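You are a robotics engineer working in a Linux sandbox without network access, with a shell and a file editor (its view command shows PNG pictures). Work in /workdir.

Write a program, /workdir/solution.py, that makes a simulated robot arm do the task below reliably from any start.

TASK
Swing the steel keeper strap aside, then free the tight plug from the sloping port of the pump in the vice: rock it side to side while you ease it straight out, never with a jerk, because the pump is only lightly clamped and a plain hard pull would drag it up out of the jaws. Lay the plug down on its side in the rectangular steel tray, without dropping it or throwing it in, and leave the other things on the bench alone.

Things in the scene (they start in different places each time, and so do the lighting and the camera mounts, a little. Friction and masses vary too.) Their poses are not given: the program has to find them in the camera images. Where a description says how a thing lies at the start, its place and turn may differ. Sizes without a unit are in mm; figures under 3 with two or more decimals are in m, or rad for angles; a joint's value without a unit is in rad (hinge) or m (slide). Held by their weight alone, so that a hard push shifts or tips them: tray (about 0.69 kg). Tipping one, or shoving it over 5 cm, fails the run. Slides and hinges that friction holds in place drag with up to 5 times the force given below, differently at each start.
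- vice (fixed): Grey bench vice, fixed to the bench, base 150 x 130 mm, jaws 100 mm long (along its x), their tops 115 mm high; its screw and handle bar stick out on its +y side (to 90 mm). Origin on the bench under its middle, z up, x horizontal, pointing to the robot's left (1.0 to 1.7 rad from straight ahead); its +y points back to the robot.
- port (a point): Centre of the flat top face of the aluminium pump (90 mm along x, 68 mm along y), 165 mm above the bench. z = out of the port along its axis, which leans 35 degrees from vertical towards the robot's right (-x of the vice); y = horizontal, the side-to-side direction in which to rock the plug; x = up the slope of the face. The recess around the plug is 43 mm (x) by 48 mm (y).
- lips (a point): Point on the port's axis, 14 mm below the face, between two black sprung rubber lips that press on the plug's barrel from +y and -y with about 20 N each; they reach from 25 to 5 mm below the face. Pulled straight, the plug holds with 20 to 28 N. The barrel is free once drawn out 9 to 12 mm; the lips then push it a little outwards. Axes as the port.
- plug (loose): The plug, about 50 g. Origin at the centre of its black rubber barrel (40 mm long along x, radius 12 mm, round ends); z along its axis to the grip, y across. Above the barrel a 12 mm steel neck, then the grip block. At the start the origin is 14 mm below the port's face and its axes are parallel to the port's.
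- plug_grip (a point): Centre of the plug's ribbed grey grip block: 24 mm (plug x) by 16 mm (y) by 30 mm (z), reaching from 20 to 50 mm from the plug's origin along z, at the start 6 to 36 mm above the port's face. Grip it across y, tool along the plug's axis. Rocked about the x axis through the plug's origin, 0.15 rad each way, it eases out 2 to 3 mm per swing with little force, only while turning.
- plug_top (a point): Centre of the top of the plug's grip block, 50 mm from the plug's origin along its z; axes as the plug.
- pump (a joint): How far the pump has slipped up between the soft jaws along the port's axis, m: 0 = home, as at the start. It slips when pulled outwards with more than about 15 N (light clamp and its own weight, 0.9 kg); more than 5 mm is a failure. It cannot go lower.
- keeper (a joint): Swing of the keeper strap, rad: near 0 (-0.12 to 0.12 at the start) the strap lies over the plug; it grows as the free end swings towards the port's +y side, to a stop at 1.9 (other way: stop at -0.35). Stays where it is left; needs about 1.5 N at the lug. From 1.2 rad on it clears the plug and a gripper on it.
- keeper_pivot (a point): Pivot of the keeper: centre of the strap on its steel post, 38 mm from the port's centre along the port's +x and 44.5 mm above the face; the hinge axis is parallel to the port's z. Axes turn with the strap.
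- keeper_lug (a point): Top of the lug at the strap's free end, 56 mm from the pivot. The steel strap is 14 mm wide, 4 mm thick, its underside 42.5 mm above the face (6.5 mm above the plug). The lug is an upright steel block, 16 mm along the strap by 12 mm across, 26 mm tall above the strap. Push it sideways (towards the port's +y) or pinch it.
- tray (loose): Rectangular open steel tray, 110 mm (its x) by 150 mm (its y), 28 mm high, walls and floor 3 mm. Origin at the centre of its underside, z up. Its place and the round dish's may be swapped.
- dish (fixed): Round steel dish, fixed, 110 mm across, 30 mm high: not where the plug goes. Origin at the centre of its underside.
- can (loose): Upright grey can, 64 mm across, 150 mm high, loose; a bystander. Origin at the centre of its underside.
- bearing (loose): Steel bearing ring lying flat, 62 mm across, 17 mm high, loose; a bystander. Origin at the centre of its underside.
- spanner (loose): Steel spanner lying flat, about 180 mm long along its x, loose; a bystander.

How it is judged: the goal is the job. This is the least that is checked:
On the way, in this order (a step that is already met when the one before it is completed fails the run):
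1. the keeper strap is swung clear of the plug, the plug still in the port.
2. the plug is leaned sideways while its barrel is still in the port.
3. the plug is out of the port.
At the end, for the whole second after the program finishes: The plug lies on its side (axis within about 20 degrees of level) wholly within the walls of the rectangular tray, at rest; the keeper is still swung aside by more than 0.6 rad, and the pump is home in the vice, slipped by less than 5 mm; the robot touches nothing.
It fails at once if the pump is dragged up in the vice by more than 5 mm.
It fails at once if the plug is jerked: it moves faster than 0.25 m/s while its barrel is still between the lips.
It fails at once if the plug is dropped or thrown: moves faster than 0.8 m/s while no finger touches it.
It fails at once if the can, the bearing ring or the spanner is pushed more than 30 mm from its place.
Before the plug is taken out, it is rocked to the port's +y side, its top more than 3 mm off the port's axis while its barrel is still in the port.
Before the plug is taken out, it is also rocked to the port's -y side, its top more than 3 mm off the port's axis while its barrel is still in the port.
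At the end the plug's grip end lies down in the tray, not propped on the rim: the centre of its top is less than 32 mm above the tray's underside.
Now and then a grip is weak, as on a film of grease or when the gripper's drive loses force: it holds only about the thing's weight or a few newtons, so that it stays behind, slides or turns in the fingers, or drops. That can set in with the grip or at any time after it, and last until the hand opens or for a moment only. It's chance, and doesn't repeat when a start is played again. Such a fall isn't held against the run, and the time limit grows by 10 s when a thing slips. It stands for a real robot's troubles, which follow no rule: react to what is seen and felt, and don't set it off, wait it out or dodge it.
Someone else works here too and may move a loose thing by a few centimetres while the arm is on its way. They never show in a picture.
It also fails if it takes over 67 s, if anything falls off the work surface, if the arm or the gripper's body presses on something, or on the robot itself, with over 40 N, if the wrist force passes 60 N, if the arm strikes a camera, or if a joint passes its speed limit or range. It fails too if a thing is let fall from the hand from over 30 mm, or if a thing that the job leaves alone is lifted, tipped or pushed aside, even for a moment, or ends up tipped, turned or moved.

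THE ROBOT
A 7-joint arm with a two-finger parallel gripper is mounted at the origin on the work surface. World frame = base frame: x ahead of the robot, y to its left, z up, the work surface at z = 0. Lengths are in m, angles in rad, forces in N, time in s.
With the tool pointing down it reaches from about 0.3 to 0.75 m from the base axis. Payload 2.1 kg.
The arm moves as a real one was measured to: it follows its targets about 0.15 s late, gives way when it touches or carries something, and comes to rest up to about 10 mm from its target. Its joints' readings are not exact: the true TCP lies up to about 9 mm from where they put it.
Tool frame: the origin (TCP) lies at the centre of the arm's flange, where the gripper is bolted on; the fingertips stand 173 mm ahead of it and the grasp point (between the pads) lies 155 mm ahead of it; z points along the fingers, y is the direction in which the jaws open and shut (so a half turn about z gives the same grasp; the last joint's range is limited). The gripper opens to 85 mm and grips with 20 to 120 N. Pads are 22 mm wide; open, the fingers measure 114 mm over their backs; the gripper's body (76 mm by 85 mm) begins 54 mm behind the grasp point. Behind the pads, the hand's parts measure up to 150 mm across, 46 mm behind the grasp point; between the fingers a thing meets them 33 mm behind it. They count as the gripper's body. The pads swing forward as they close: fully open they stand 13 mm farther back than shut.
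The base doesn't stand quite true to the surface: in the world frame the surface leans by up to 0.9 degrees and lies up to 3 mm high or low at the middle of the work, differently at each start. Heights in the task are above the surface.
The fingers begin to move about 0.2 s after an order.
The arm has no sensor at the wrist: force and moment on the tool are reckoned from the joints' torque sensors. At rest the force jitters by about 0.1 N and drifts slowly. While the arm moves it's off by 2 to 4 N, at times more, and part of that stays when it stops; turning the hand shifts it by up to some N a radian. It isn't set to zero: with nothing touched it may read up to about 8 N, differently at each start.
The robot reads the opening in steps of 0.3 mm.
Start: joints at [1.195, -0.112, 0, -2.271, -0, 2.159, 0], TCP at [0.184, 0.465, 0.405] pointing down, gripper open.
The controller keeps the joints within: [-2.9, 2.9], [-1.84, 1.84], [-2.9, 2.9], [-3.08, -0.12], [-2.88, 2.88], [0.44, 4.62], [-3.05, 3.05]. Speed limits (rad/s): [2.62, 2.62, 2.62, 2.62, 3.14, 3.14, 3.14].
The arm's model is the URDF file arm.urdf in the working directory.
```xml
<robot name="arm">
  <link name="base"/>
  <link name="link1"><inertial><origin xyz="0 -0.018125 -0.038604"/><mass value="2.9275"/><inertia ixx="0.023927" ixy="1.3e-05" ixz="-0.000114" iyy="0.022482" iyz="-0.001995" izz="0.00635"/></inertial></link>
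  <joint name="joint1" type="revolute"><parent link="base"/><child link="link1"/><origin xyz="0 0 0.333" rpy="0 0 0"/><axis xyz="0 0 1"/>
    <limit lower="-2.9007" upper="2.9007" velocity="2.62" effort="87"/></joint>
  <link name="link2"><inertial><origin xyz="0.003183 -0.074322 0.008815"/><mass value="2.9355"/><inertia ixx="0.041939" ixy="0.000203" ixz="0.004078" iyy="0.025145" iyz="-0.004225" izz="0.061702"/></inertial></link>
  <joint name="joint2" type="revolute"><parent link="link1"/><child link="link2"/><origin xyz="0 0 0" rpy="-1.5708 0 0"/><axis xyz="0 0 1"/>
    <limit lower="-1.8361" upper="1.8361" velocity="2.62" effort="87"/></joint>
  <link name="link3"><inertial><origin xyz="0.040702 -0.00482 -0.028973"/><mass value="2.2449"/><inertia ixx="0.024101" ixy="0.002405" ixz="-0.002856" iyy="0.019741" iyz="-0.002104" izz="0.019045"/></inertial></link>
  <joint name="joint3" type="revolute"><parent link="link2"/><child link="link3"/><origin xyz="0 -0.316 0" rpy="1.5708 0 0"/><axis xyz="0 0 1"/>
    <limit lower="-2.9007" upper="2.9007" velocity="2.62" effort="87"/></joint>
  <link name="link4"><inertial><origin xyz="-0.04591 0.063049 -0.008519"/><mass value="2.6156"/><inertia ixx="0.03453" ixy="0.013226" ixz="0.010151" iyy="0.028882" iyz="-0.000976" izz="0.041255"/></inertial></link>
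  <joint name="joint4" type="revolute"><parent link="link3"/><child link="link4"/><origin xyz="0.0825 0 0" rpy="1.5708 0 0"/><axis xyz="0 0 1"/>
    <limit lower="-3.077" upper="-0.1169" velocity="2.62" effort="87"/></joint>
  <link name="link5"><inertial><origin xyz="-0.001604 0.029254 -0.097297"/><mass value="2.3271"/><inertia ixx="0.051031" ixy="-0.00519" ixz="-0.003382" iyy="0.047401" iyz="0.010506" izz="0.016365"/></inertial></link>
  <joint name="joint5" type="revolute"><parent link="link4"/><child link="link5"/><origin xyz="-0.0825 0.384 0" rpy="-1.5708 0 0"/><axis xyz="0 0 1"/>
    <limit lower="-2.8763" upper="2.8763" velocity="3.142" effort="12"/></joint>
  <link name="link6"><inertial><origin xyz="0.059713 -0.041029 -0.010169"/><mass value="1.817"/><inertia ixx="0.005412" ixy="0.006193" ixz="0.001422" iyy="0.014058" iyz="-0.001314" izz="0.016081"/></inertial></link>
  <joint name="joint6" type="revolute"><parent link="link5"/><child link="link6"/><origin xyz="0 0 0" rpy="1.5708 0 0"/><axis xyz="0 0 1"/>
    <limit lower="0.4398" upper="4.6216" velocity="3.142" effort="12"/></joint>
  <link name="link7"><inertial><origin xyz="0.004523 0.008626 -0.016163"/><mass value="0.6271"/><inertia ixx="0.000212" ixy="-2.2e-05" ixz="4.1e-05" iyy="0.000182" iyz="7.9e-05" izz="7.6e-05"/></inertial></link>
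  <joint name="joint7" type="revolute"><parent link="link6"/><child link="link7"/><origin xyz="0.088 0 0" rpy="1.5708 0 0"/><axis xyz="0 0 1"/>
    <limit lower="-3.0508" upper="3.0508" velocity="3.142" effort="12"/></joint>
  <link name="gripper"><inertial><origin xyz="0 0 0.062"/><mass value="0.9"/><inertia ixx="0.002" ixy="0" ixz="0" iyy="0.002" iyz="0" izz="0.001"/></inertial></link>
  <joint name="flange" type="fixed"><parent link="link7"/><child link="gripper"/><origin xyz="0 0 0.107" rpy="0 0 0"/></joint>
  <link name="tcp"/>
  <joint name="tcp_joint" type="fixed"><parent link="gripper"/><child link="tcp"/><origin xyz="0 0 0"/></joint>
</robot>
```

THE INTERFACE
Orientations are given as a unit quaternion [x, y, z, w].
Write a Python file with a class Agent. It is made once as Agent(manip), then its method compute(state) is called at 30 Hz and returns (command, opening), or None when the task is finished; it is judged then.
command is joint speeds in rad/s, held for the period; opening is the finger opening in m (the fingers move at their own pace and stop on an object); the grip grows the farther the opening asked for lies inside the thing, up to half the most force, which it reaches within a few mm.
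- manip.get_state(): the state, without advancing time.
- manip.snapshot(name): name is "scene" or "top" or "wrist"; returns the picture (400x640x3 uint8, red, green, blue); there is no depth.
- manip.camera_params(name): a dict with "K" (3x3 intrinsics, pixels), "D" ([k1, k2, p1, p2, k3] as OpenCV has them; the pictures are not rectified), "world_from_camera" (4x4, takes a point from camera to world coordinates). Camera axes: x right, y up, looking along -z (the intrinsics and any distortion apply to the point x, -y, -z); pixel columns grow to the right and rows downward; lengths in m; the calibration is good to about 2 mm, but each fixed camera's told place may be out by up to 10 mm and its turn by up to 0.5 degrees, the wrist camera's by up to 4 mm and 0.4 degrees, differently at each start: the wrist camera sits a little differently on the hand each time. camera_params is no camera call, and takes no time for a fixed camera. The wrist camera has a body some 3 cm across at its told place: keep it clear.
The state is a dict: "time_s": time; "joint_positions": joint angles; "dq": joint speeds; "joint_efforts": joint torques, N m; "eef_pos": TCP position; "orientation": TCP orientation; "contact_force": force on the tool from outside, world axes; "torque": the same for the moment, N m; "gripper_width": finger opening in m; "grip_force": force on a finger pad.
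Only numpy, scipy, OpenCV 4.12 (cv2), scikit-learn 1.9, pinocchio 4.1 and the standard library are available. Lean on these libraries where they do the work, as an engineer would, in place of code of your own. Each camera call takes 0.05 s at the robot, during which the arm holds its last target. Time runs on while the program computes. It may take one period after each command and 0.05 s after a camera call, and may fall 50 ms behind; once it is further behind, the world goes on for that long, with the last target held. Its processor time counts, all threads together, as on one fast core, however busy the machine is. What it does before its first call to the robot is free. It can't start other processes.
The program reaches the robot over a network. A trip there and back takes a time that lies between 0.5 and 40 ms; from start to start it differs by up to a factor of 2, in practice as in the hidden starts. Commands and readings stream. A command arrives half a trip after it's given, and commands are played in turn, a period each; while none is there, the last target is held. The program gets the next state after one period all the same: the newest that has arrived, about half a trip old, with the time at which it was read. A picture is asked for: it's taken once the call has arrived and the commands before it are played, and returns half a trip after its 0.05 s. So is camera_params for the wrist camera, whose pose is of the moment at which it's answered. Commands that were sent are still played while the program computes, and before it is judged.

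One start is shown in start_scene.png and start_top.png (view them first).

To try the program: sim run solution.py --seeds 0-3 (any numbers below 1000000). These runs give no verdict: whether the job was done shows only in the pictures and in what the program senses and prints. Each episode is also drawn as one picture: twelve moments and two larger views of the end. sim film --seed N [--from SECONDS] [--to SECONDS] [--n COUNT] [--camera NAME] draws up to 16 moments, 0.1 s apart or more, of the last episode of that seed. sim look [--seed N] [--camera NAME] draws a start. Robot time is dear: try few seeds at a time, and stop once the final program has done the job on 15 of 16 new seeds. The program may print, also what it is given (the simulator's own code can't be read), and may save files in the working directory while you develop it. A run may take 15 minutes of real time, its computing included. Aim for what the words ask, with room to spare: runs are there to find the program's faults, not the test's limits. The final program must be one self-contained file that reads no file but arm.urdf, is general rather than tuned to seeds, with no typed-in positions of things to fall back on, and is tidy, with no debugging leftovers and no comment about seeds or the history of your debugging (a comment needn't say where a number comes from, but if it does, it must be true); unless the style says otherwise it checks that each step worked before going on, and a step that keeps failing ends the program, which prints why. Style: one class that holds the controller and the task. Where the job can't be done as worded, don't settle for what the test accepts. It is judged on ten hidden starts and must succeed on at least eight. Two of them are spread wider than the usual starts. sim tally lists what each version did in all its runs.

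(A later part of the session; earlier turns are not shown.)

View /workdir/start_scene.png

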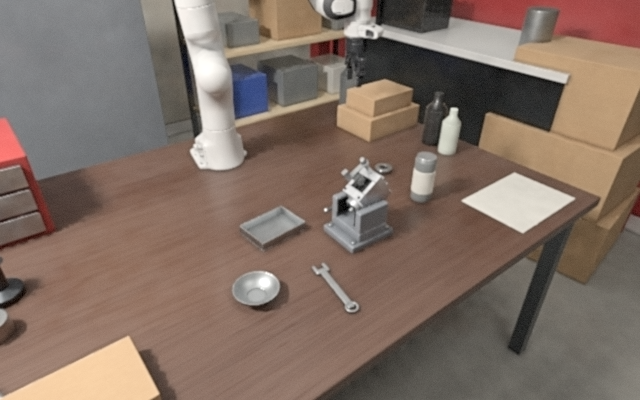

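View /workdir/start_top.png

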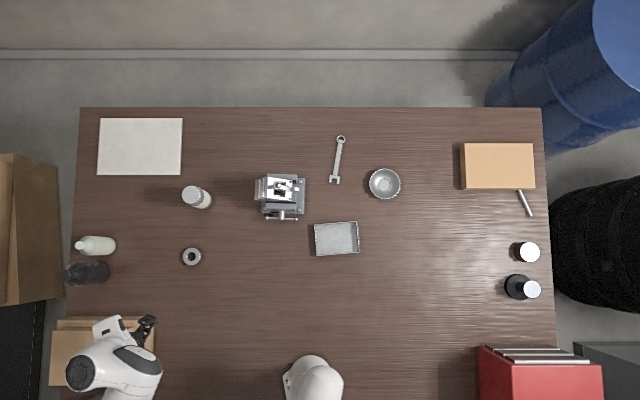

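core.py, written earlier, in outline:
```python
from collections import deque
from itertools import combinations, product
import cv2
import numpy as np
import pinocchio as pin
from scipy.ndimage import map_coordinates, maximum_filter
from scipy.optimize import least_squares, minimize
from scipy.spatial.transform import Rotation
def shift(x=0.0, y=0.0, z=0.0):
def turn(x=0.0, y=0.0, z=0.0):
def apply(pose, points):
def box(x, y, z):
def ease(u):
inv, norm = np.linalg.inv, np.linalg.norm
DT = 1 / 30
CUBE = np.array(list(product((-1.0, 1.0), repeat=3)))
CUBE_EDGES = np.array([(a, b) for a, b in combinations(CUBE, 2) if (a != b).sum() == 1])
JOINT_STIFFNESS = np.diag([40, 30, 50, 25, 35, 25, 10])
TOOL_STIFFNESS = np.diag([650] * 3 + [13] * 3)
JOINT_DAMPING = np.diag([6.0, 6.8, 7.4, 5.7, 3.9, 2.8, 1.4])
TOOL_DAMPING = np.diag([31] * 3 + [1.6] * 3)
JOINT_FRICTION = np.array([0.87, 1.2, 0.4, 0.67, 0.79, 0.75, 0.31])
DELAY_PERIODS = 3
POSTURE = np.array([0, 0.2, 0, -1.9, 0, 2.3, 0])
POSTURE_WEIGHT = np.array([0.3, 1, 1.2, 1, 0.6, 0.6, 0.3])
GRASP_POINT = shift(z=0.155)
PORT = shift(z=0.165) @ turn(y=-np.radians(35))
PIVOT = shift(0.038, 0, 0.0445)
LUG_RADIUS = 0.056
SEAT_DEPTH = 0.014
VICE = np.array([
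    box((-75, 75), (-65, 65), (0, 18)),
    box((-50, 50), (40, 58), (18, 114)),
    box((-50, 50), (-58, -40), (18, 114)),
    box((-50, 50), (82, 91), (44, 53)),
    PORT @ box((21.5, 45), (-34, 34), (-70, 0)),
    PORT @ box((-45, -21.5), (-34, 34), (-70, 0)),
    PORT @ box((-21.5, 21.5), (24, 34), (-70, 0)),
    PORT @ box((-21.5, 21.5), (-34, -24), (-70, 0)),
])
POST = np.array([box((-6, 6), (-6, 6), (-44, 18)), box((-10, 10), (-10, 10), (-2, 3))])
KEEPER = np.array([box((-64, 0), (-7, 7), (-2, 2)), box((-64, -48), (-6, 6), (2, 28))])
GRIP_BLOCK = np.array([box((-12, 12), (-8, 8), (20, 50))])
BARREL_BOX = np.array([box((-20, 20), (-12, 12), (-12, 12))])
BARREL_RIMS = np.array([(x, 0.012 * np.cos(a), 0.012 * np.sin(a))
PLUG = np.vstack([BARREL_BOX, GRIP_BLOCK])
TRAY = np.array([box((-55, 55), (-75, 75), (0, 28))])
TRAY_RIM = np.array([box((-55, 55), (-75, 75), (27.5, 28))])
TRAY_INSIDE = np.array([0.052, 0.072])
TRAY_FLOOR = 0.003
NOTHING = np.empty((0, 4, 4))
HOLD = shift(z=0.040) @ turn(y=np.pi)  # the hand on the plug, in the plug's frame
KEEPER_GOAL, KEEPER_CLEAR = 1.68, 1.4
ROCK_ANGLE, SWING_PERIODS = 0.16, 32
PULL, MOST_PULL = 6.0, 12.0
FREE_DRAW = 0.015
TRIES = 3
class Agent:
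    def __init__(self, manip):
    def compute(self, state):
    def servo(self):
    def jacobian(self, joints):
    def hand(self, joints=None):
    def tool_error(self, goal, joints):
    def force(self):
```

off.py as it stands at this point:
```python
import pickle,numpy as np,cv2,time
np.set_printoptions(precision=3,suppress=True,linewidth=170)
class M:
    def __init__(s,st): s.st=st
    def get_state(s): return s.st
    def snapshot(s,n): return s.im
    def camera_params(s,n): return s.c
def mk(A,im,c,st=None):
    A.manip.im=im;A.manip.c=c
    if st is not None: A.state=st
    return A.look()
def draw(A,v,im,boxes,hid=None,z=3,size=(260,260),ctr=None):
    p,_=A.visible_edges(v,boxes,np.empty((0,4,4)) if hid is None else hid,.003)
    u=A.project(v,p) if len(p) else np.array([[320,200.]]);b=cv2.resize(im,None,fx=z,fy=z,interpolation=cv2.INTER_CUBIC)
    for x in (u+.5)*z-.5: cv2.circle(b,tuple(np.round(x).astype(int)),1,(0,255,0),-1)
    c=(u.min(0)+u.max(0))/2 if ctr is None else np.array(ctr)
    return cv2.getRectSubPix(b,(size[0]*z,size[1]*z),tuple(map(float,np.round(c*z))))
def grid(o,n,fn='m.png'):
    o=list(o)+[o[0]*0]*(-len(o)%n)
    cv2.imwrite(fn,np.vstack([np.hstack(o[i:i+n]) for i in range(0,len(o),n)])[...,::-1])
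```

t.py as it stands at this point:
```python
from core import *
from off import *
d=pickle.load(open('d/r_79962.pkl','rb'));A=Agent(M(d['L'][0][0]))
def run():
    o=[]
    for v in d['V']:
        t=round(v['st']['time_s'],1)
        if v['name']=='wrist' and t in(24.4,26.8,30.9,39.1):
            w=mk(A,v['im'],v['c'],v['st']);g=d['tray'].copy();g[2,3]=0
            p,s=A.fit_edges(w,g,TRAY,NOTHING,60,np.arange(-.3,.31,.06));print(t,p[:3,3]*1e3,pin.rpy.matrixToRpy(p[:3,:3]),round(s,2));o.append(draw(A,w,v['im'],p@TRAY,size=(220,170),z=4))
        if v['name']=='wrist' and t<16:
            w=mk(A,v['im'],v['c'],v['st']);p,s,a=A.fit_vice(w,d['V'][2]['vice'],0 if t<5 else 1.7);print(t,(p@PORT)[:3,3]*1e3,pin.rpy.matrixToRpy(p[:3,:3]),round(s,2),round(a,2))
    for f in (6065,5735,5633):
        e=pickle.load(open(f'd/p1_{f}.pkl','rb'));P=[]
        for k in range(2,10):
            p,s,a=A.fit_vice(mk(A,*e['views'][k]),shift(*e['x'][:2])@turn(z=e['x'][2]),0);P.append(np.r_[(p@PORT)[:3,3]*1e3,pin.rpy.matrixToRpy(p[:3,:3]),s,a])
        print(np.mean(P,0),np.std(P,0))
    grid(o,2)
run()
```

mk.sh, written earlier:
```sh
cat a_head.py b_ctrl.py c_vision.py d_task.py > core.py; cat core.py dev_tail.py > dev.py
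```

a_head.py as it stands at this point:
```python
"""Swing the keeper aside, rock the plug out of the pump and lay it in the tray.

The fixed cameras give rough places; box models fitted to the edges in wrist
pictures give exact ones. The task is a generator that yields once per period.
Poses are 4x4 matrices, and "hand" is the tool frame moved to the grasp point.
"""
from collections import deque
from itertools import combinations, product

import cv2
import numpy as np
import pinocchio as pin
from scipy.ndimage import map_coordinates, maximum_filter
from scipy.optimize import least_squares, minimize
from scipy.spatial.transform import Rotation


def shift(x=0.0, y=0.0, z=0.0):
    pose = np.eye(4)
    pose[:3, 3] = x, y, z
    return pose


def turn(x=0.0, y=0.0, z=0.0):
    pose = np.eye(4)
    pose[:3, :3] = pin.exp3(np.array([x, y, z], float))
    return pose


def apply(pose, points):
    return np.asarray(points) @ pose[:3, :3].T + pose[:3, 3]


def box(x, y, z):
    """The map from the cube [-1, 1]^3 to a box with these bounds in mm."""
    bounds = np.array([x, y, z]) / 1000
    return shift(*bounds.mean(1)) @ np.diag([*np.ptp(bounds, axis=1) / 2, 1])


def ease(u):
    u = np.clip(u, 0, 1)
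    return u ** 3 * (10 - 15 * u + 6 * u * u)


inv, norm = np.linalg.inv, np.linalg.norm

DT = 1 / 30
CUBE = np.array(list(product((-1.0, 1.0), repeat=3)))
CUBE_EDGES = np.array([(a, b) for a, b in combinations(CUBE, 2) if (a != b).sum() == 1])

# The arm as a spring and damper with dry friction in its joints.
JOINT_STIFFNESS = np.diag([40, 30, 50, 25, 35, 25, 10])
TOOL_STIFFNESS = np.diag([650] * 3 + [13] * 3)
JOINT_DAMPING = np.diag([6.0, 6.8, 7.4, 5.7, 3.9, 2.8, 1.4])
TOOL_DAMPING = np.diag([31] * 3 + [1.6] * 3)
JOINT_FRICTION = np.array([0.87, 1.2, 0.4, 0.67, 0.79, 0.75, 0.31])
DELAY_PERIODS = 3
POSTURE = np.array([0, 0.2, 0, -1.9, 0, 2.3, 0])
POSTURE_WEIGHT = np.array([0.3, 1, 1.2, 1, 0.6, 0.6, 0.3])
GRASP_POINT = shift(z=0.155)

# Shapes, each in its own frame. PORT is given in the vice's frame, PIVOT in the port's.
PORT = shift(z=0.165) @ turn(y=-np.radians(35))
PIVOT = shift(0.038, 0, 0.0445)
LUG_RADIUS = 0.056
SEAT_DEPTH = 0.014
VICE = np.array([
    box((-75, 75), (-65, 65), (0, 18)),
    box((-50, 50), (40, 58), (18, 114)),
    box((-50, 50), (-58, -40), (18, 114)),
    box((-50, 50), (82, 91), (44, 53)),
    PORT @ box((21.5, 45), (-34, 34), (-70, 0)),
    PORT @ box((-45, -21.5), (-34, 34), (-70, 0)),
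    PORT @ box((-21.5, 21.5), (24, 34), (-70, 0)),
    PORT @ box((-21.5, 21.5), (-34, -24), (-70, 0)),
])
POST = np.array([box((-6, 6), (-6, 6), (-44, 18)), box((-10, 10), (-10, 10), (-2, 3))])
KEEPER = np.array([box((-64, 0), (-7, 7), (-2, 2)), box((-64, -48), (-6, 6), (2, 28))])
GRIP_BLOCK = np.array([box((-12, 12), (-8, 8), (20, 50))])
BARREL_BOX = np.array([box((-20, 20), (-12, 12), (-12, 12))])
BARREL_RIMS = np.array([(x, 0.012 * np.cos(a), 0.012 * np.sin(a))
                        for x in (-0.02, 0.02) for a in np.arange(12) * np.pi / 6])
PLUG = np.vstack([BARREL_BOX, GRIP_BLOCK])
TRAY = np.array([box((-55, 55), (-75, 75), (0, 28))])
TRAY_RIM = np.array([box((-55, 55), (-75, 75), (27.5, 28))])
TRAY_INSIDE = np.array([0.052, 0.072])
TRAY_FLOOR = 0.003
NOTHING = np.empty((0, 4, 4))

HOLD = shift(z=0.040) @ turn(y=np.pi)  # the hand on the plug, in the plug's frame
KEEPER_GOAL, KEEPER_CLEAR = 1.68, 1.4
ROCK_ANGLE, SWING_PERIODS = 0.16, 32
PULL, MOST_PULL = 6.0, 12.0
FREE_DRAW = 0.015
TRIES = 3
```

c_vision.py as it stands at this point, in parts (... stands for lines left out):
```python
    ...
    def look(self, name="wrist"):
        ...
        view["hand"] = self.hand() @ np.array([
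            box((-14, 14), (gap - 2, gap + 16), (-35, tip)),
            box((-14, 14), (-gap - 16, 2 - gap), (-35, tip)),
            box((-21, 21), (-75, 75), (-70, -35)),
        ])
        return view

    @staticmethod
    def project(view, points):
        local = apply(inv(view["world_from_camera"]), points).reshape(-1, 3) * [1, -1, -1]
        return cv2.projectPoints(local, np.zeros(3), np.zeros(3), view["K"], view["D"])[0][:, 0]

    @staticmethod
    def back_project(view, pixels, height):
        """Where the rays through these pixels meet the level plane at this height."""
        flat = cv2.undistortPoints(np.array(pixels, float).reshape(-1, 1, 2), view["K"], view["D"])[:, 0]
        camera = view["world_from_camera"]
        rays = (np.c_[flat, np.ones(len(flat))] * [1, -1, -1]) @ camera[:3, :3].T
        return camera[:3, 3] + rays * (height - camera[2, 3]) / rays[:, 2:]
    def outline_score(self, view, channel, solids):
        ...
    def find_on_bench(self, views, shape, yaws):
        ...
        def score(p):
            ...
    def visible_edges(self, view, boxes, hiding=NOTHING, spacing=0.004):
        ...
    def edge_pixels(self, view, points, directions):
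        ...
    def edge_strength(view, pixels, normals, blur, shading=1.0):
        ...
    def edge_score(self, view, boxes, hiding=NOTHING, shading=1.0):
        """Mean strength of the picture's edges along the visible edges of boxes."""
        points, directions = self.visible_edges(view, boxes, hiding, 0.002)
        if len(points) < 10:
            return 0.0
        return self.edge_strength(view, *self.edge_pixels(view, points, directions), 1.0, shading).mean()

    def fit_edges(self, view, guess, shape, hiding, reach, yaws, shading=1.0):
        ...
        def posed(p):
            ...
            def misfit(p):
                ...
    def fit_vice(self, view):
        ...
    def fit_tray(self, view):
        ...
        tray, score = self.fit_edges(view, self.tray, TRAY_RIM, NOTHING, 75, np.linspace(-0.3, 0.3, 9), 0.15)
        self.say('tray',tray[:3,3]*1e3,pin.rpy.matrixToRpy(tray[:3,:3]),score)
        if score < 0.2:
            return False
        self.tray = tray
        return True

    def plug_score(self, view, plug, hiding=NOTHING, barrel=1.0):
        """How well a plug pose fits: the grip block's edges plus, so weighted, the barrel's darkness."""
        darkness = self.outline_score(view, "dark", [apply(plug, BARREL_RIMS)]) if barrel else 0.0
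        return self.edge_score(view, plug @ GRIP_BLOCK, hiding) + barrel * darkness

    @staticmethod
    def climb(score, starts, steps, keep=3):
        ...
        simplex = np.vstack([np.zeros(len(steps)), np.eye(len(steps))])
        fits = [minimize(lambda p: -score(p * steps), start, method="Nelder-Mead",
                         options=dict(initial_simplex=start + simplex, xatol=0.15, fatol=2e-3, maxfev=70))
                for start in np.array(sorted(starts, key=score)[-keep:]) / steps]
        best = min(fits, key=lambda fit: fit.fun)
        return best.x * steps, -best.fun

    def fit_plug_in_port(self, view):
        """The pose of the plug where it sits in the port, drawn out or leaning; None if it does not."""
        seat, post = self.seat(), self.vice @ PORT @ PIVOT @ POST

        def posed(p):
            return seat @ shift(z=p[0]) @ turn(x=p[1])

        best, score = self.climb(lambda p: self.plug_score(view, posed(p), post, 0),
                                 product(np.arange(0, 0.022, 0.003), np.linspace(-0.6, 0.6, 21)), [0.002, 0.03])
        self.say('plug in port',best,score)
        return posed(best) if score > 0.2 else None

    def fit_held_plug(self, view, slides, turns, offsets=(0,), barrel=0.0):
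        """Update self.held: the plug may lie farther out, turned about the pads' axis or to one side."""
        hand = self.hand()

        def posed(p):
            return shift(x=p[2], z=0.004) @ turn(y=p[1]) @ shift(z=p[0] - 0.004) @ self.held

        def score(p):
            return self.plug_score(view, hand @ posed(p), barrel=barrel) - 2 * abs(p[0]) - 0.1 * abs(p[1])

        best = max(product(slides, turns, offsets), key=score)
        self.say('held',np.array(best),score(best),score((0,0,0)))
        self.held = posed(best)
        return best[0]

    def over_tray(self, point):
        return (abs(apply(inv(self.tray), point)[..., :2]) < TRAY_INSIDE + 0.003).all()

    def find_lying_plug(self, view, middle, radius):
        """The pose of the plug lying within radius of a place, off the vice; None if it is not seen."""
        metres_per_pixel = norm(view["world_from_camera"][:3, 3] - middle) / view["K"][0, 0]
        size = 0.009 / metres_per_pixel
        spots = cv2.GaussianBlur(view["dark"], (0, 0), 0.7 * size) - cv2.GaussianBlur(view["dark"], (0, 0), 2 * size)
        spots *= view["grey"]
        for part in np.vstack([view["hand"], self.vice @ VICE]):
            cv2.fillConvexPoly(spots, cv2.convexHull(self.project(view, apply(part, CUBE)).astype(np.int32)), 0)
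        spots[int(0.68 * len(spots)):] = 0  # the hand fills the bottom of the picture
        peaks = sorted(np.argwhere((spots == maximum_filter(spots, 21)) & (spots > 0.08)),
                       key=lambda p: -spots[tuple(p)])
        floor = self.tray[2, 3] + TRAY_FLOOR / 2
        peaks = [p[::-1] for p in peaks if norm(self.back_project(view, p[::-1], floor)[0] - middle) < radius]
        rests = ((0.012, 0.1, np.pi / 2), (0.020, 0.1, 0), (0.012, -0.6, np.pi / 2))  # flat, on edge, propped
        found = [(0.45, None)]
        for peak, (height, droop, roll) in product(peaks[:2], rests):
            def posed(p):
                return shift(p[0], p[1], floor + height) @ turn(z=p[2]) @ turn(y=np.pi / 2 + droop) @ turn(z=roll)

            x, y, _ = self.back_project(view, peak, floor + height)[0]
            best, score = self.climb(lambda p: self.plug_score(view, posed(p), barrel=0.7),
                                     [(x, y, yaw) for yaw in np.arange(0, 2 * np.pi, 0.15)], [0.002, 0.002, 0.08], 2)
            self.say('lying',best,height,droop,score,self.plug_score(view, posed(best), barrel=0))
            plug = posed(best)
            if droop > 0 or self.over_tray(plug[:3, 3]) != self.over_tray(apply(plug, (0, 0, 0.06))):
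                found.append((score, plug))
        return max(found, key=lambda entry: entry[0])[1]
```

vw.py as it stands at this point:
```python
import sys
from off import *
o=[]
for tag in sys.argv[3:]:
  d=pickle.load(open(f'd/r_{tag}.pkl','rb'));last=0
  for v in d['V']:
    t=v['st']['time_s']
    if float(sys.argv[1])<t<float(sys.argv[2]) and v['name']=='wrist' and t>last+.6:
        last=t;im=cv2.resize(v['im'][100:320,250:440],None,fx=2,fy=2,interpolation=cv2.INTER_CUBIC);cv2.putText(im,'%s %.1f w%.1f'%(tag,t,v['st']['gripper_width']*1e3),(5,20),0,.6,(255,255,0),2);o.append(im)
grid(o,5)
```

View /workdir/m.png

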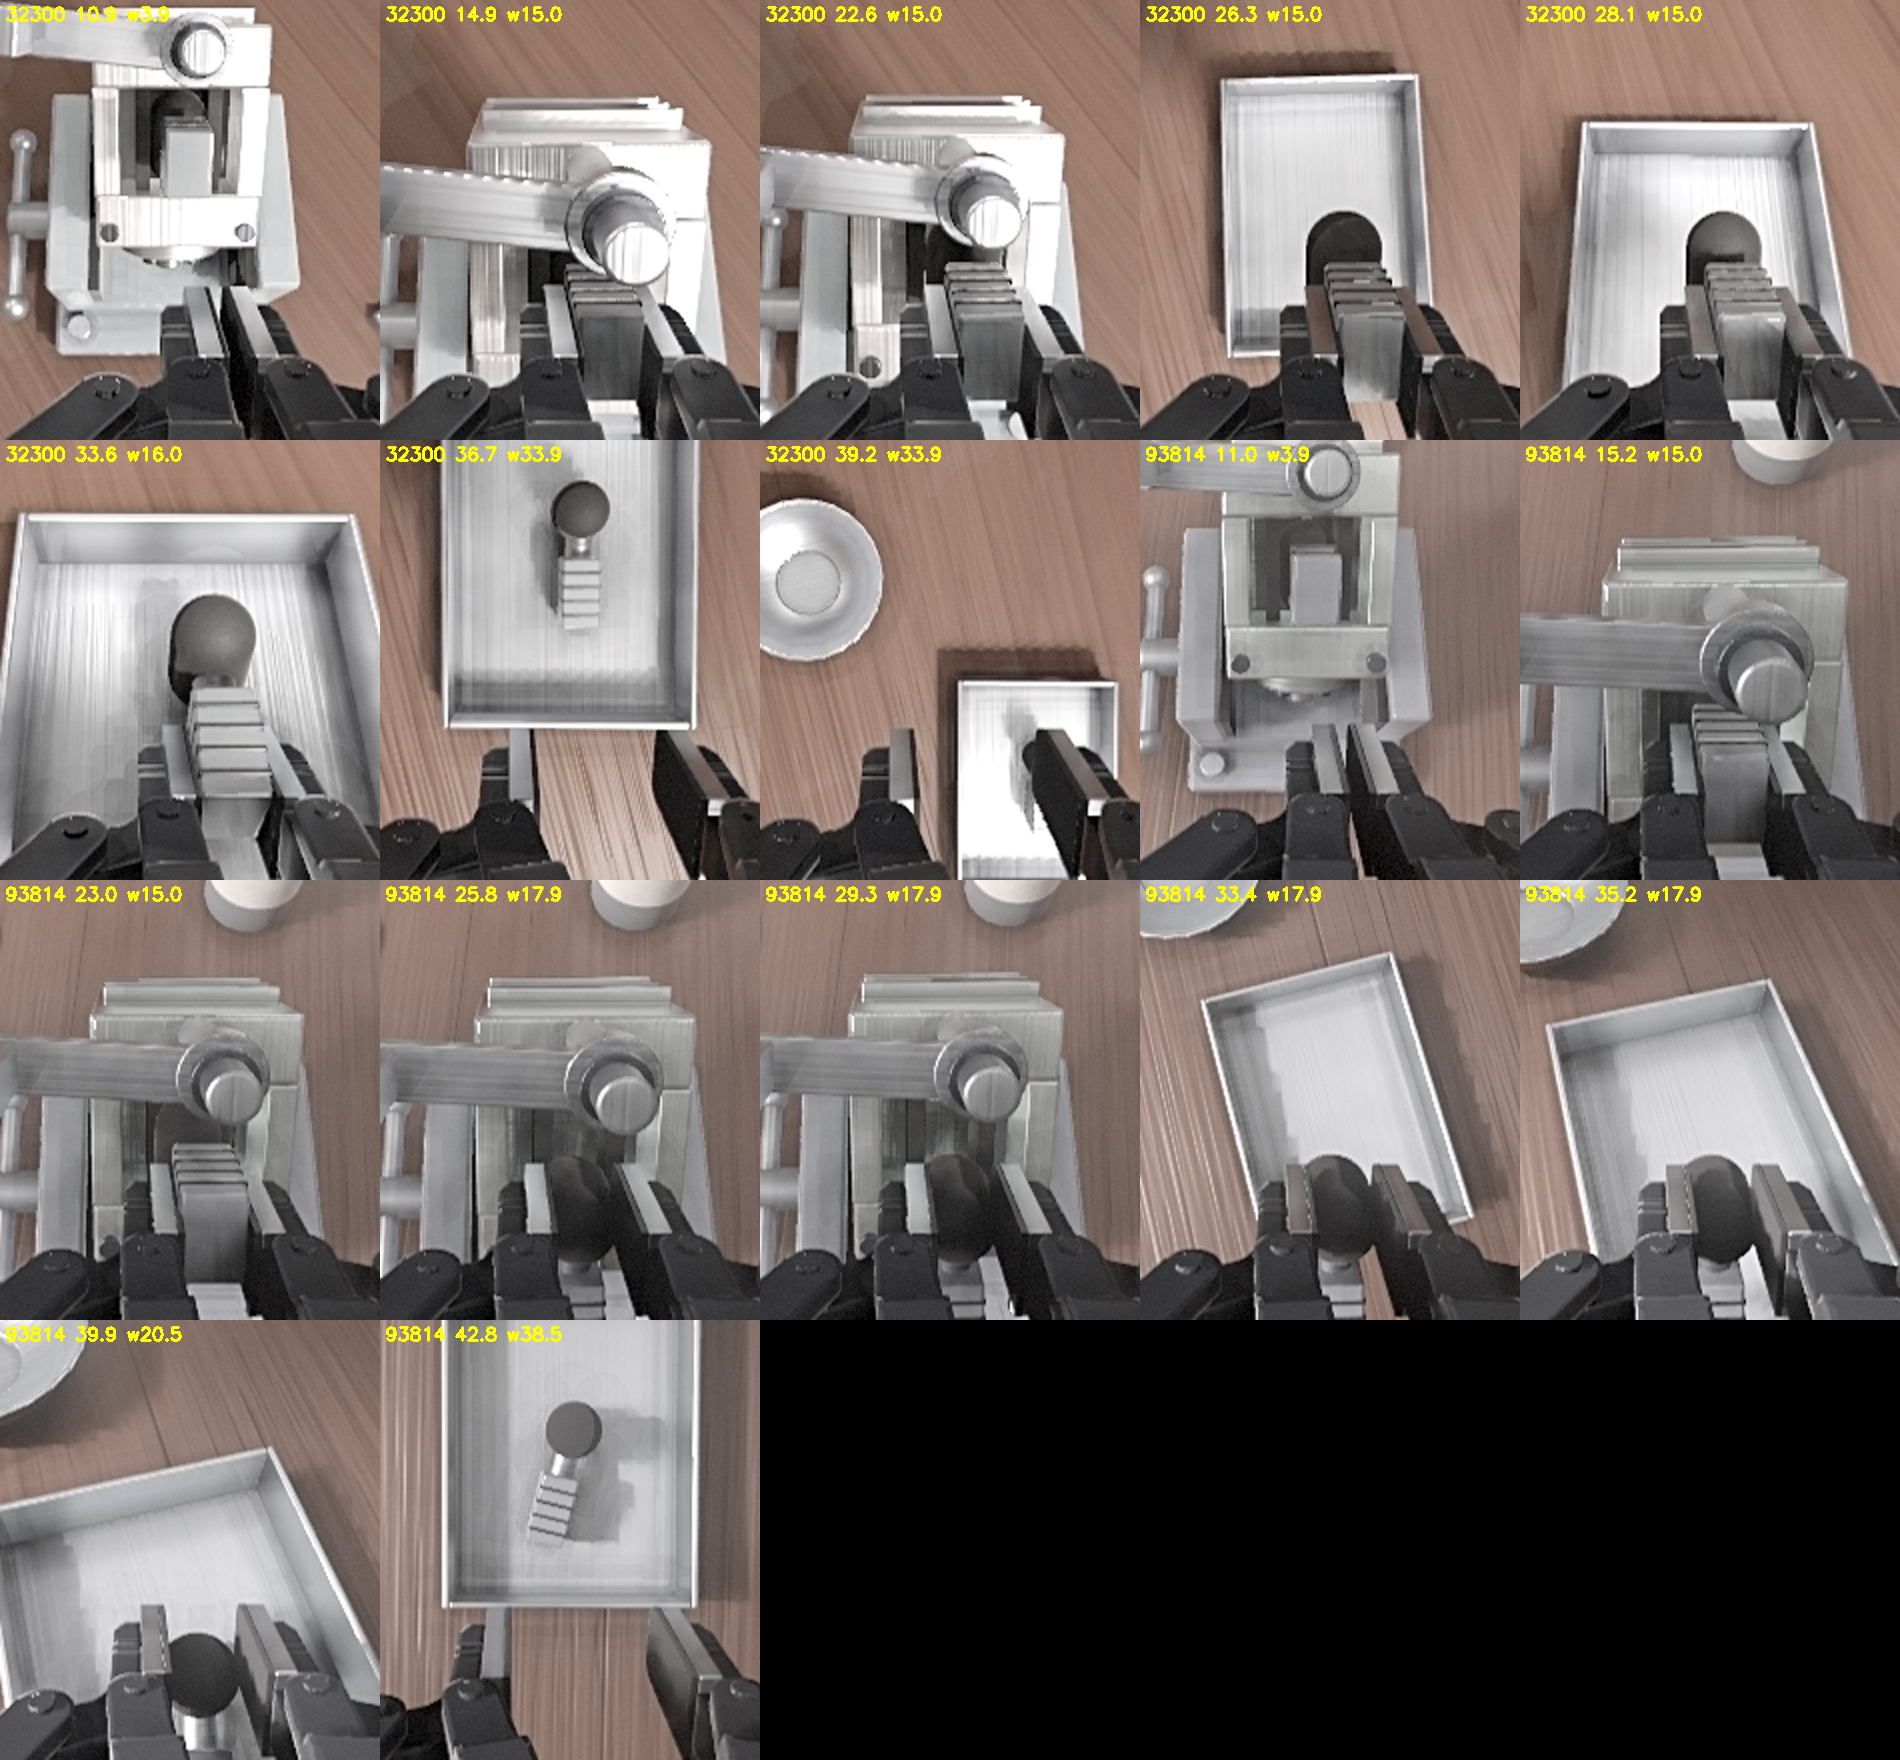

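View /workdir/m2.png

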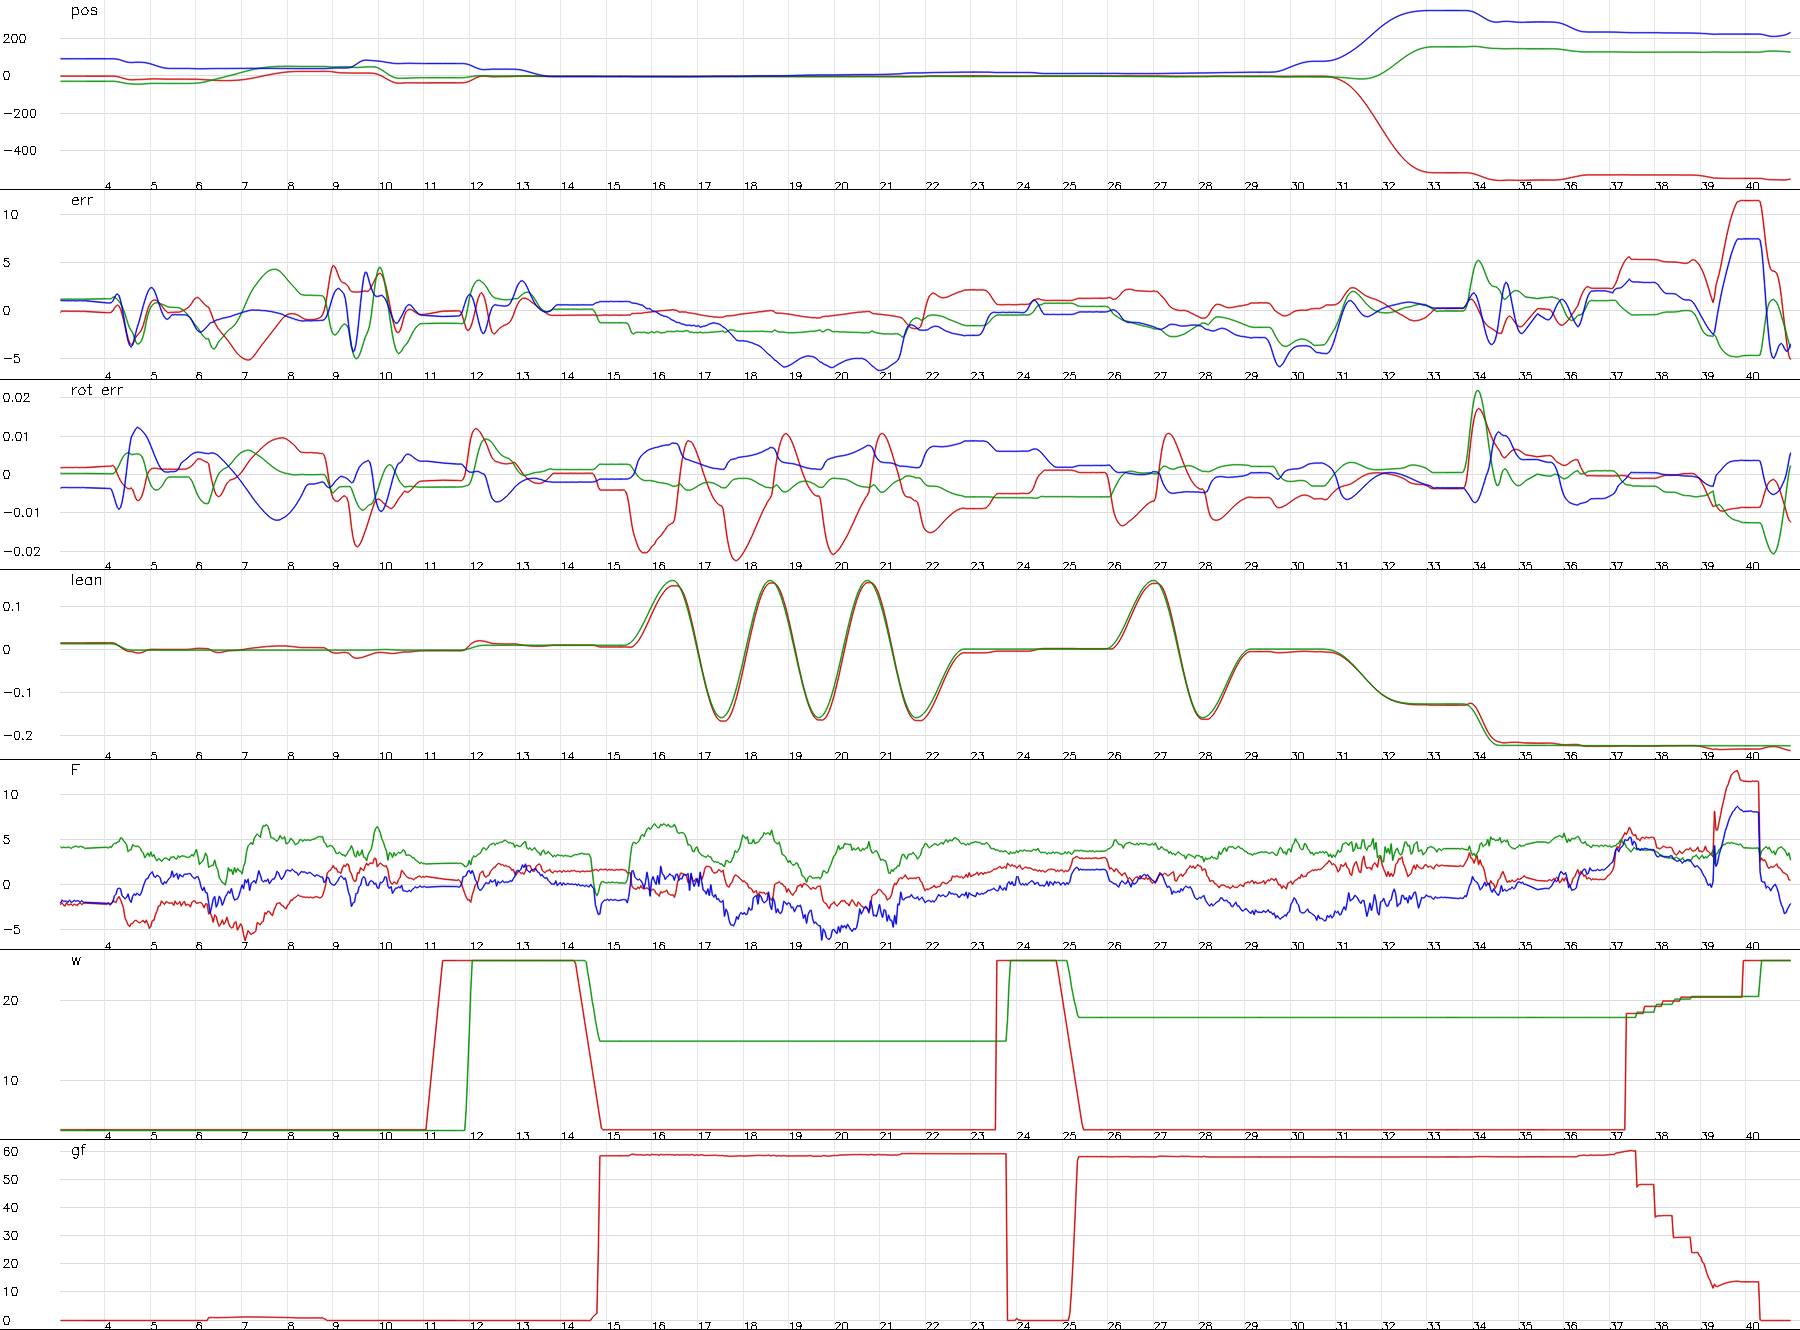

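```bash
cd /workdir; python - <<'E'
s=open('a_head.py').read()
a=s.index('BARREL_BOX =');b=s.index('TRAY = ')
s=s[:a]+'''RIBS = np.array([box((-12, 12), (-8, 8), (z, z + 6)) for z in range(20, 50, 6)])
PLUG = np.array([box((-20, 20), (-12, 12), (-12, 12)), *GRIP_BLOCK])
BARREL = np.vstack([Rotation.create_group("I").apply(np.full(3, 0.012) * (0.27, 0.53, 0.8)) + (x, 0, 0)
                    for x in (-0.008, 0.008)])
'''+s[b:]
s=s.replace("FREE_DRAW = 0.015\n","SEATED_DRAW, FREE_DRAW = 0.007, 0.013  # the lips surely hold the barrel; they surely do not\n")
open('a_head.py','w').write(s)

s=open('c_vision.py').read()
s=s.replace("hiding, 0.002)","hiding, 0.003)")
a=s.index('    def plug_score');b=s.index('    @staticmethod\n    def climb')
s=s[:a]+s[b:]
s=s[:s.index('    def fit_plug_in_port')]+'''    def fit_plug_in_port(self, view):
        """The plug's pose at the port, seated, leaning or toppled down the slope; None if it is not there."""
        seat = self.seat()
        hiding = self.vice @ PORT @ PIVOT @ POST

        def posed(p):
            return seat @ shift(p[0], 0, p[1]) @ turn(x=p[2]) @ turn(y=p[3])

        starts = [*product([0], (0, 0.005, 0.01, 0.015), np.linspace(-0.5, 0.5, 17), [0]),
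                  *product((-0.008, -0.004, 0, 0.004, 0.008), (0.016, 0.022), (-0.25, 0, 0.25), (-1.0, -1.25, -1.5))]
        best, score = self.climb(lambda p: self.edge_score(view, posed(p) @ RIBS, hiding),
                                 starts, [0.002, 0.002, 0.04, 0.04])
        self.say('plug in port',best,score)
        return posed(best) if score > 0.2 else None

    def rib_profile(self, view, slide=0.0):
        """Edge contrast along a line up the held grip block and over its top, had it slid this far out."""
        side = [(0.012, 0, z) for z in np.arange(0.026, 0.05, 0.0005)]
        top = [(x, 0, 0.05) for x in np.arange(0.012, -0.016, -0.0004)]
        points = np.array(side + top)[:, None] + np.linspace((0, -0.003, 0), (0, 0.003, 0), 9)
        pixels = self.project(view, apply(self.hand() @ shift(z=slide) @ inv(HOLD), points))
        shade = map_coordinates(view["dark"], pixels.T[::-1], order=1).reshape(points.shape[:2]).mean(1)
        return np.tanh(np.diff(shade) / 0.03)

    def measure_slide(self, view, reference):
        """How far the plug has slid out between the pads since its reference profile was taken."""
        slides = np.arange(-0.002, 0.016, 0.0005)
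        likeness = np.array([np.corrcoef(self.rib_profile(view, s), reference)[0, 1] for s in slides])
        self.say('slide',slides[np.argmax(likeness - 15 * abs(slides))]*1e3,likeness.max(),likeness[4],likeness[11:].max())
        return slides[np.argmax(likeness - 15 * abs(slides))]

    def over_tray(self, points):
        return (abs(apply(inv(self.tray), points)[..., :2]) < TRAY_INSIDE + 0.003).all()

    def lying_score(self, view, plug):
        """How well a plug pose fits: a dark barrel, a ribbed block, and no wood showing in either."""
        barrel, block = apply(plug, BARREL), apply(plug @ GRIP_BLOCK[0], CUBE)
        dark = min(self.outline_score(view, "dark", [barrel]), 0.8)
        return self.edge_score(view, plug @ RIBS) + 0.5 * dark + 0.3 * self.outline_score(view, "grey", [barrel, block])

    def find_lying_plug(self, view, middle, radius):
        """The pose of the plug lying within radius of a place, off the vice; None if it is not seen."""
        size = 0.009 * view["K"][0, 0] / norm(view["world_from_camera"][:3, 3] - middle)
        spots = cv2.GaussianBlur(view["dark"], (0, 0), 0.7 * size) - cv2.GaussianBlur(view["dark"], (0, 0), 2 * size)
        spots *= cv2.GaussianBlur(view["grey"], (0, 0), 0.5 * size)
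        for solid in (*view["hand"][:, None], self.vice @ VICE):
            corners = self.project(view, np.vstack([apply(part, CUBE) for part in solid]))
            cv2.fillConvexPoly(spots, cv2.convexHull(corners.astype(np.int32)), 0)
        spots[int(0.68 * len(spots)):] = 0  # the hand fills the bottom of the picture
        peaks = sorted(np.argwhere((spots == maximum_filter(spots, 21)) & (spots > 0.06)),
                       key=lambda p: -spots[tuple(p)])
        floor = self.tray[2, 3] + TRAY_FLOOR / 2
        peaks = [p[::-1] for p in peaks if norm(self.back_project(view, p[::-1], floor)[0] - middle) < radius]
        rests = ((0.012, 0.08, np.pi / 2), (0.020, 0.16, 0), (0.012, -0.6, np.pi / 2))  # flat, on edge, propped
        found = [(0.45, None)]
        for peak, (height, droop, roll) in product(peaks[:2], rests):
            def posed(p):
                return shift(p[0], p[1], floor + height) @ turn(z=p[2]) @ turn(y=np.pi / 2 + droop) @ turn(z=roll)

            x, y, _ = self.back_project(view, peak, floor + height)[0]
            best, score = self.climb(lambda p: self.lying_score(view, posed(p)),
                                     [(x, y, yaw) for yaw in np.arange(0, 2 * np.pi, 0.2)], [0.002, 0.002, 0.08], 2)
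            plug = posed(best)
            self.say('lying',best,height,droop,score,self.edge_score(view, plug@RIBS),spots[peak[1],peak[0]])
            if droop > 0 or self.over_tray(plug[:3, 3]) != self.over_tray(apply(plug, (0, 0, 0.06))):
                found.append((score, plug))
        return max(found, key=lambda entry: entry[0])[1]

'''
open('c_vision.py','w').write(s)
E
sh mk.sh; cat > t.py <<'E'
from core import *
from off import *
Agent.say=lambda s,*a:print('   ',*[round(float(x),3) if isinstance(x,(float,np.floating)) else x for x in a])
o=[]
for tag in (32300,93814,79962):
    d=pickle.load(open(f'd/r_{tag}.pkl','rb'));A=Agent(M(d['L'][0][0]));ref=None
    for v in d['V']:
        if v['name']!='wrist':continue
        t=v['st']['time_s'];w=mk(A,v['im'],v['c'],v['st']);A.vice=d['vice'];A.tray=d['tray'];wd=v['st']['gripper_width']
        if 10<t<12: print(tag,t);A.fit_plug_in_port(w);print(A.edge_score(w,A.seat()@RIBS))
        if .014<wd<.019 and t<32:
            print(tag,round(t,1),end='')
            if ref is None: ref=A.rib_profile(w)
            A.measure_slide(w,ref)
        if wd>.03 and 30<t<47:
            print(tag,t);t0=time.time();p=A.find_lying_plug(w,A.tray[:3,3],.4);print(time.time()-t0)
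            if p is not None:o.append(draw(A,w,v['im'],p@RIBS,size=(120,120),z=4))
        if t>48: A.fit_plug_in_port(w)
grid(o,4)
E
python t.py
```

View /workdir/m.png

```text
32300 10.9417
    plug in port [-0.     0.001  0.006 -0.014] 0.403
0.3897290257998418
32300 11.325
    plug in port [-0.001  0.001  0.022 -0.002] 0.424
0.3700853524799203
32300 14.9    slide 0.0 1.0 1.0 0.321
32300 22.6    slide 0.0 0.769 0.769 0.393
32300 26.3    slide 1.5 0.533 0.128 0.533
32300 28.1    slide 1.0 0.484 0.336 0.305
32300 28.4    slide 1.0 0.512 0.244 0.314
32300 36.6583
    lying [ 0.594 -0.349  4.89 ] 0.012 0.08 0.348 0.141 0.422
    lying [ 0.595 -0.35   4.312] 0.02 0.16 0.453 0.216 0.422
    lying [ 0.592 -0.346  4.475] 0.012 -0.6 0.404 0.21 0.422
    lying [ 0.655 -0.324  3.446] 0.012 0.08 0.146 0.072 0.175
    lying [ 0.646 -0.324  3.146] 0.02 0.16 0.178 0.061 0.175
    lying [ 0.65  -0.321  2.148] 0.012 -0.6 0.192 0.104 0.175
1.2031068801879883
32300 36.9917
    lying [ 0.595 -0.349  4.879] 0.012 0.08 0.379 0.172 0.427
    lying [ 0.595 -0.35   4.315] 0.02 0.16 0.506 0.256 0.427
    lying [ 0.594 -0.346  4.549] 0.012 -0.6 0.43 0.232 0.427
    lying [ 0.649 -0.324  3.522] 0.012 0.08 0.155 0.05 0.181
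    lying [ 0.644 -0.322  3.099] 0.02 0.16 0.194 0.071 0.181
    lying [ 0.65  -0.324  2.249] 0.012 -0.6 0.2 0.092 0.181
1.2099459171295166
32300 39.2
    lying [ 0.534 -0.342  3.008] 0.012 0.08 0.606 0.427 0.09
    lying [ 0.534 -0.345  3.119] 0.02 0.16 0.424 0.292 0.09
    lying [ 0.539 -0.354  1.069] 0.012 -0.6 0.27 0.169 0.09
    lying [ 0.651 -0.326  2.818] 0.012 0.08 0.323 0.201 0.089
    lying [ 0.651 -0.326  2.622] 0.02 0.16 0.367 0.211 0.089
    lying [ 0.652 -0.323  2.78 ] 0.012 -0.6 0.551 0.414 0.089
1.1717443466186523
93814 11.0333
    plug in port [0.    0.001 0.    0.   ] 0.477
0.47588748837936334
93814 11.4
    plug in port [ 0.     0.     0.001 -0.004] 0.481
0.4797704243038443
93814 15.2    slide 0.0 1.0 1.0 0.505
93814 23.0    slide 0.0 0.925 0.925 0.565
93814 25.8    slide 10.0 0.35 -0.148 0.35
93814 29.3    slide 14.0 0.342 -0.135 0.342
93814 42.8333
    lying [ 0.528 -0.403  4.394] 0.012 0.08 0.322 0.191 0.294
    lying [ 0.523 -0.4    4.425] 0.02 0.16 0.463 0.269 0.294
    lying [ 0.528 -0.401  4.382] 0.012 -0.6 0.262 0.117 0.294
    lying [ 0.481 -0.337  3.402] 0.012 0.08 0.19 0.104 0.23
    lying [ 0.484 -0.342  4.777] 0.02 0.16 0.324 0.229 0.23
    lying [ 0.482 -0.335  4.71 ] 0.012 -0.6 0.363 0.192 0.23
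1.1256804466247559
93814 43.15
    lying [ 0.529 -0.403  4.377] 0.012 0.08 0.332 0.203 0.291
    lying [ 0.523 -0.4    4.44 ] 0.02 0.16 0.474 0.279 0.291
    lying [ 0.528 -0.398  4.402] 0.012 -0.6 0.262 0.131 0.291
    lying [ 0.481 -0.336  4.755] 0.012 0.08 0.273 0.127 0.233
    lying [ 0.481 -0.341  2.842] 0.02 0.16 0.205 0.074 0.233
    lying [ 0.482 -0.333  4.698] 0.012 -0.6 0.365 0.194 0.233
1.1958389282226562
93814 45.5583
    lying [ 0.426 -0.238  0.178] 0.012 0.08 0.233 0.161 0.103
    lying [ 0.427 -0.235  0.225] 0.02 0.16 0.241 0.184 0.103
    lying [ 0.429 -0.243  2.874] 0.012 -0.6 0.239 0.192 0.103
0.6493856906890869
    plug in port [ 0.005  0.015  0.279 -1.273] 0.226
    plug in port [ 0.005  0.016  0.273 -1.274] 0.224
79962 11.7917
    plug in port [-0.001  0.001 -0.015  0.051] 0.396
0.3654429770281986
79962 16.3    slide 0.0 1.0 1.0 0.627
79962 20.7    slide 1.0 0.846 0.362 0.515
79962 22.2    slide 0.0 0.613 0.613 0.569
79962 24.4    slide 0.5 0.438 0.253 0.438
79962 26.8    slide 0.5 0.488 0.472 0.441
79962 30.9    slide 1.0 0.386 0.201 0.386
79962 31.5    slide 1.0 0.386 0.202 0.386
79962 39.0833
    lying [ 0.542 -0.115  2.64 ] 0.012 0.08 0.298 0.139 0.356
    lying [ 0.54  -0.116  1.955] 0.02 0.16 0.313 0.109 0.356
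    lying [ 0.535 -0.111  1.706] 0.012 -0.6 0.29 0.16 0.356
    lying [ 0.585 -0.205  4.53 ] 0.012 0.08 0.488 0.367 0.192
    lying [ 0.586 -0.205  4.6  ] 0.02 0.16 0.367 0.273 0.192
    lying [ 0.588 -0.206  2.846] 0.012 -0.6 0.265 0.113 0.192
1.1969749927520752
```

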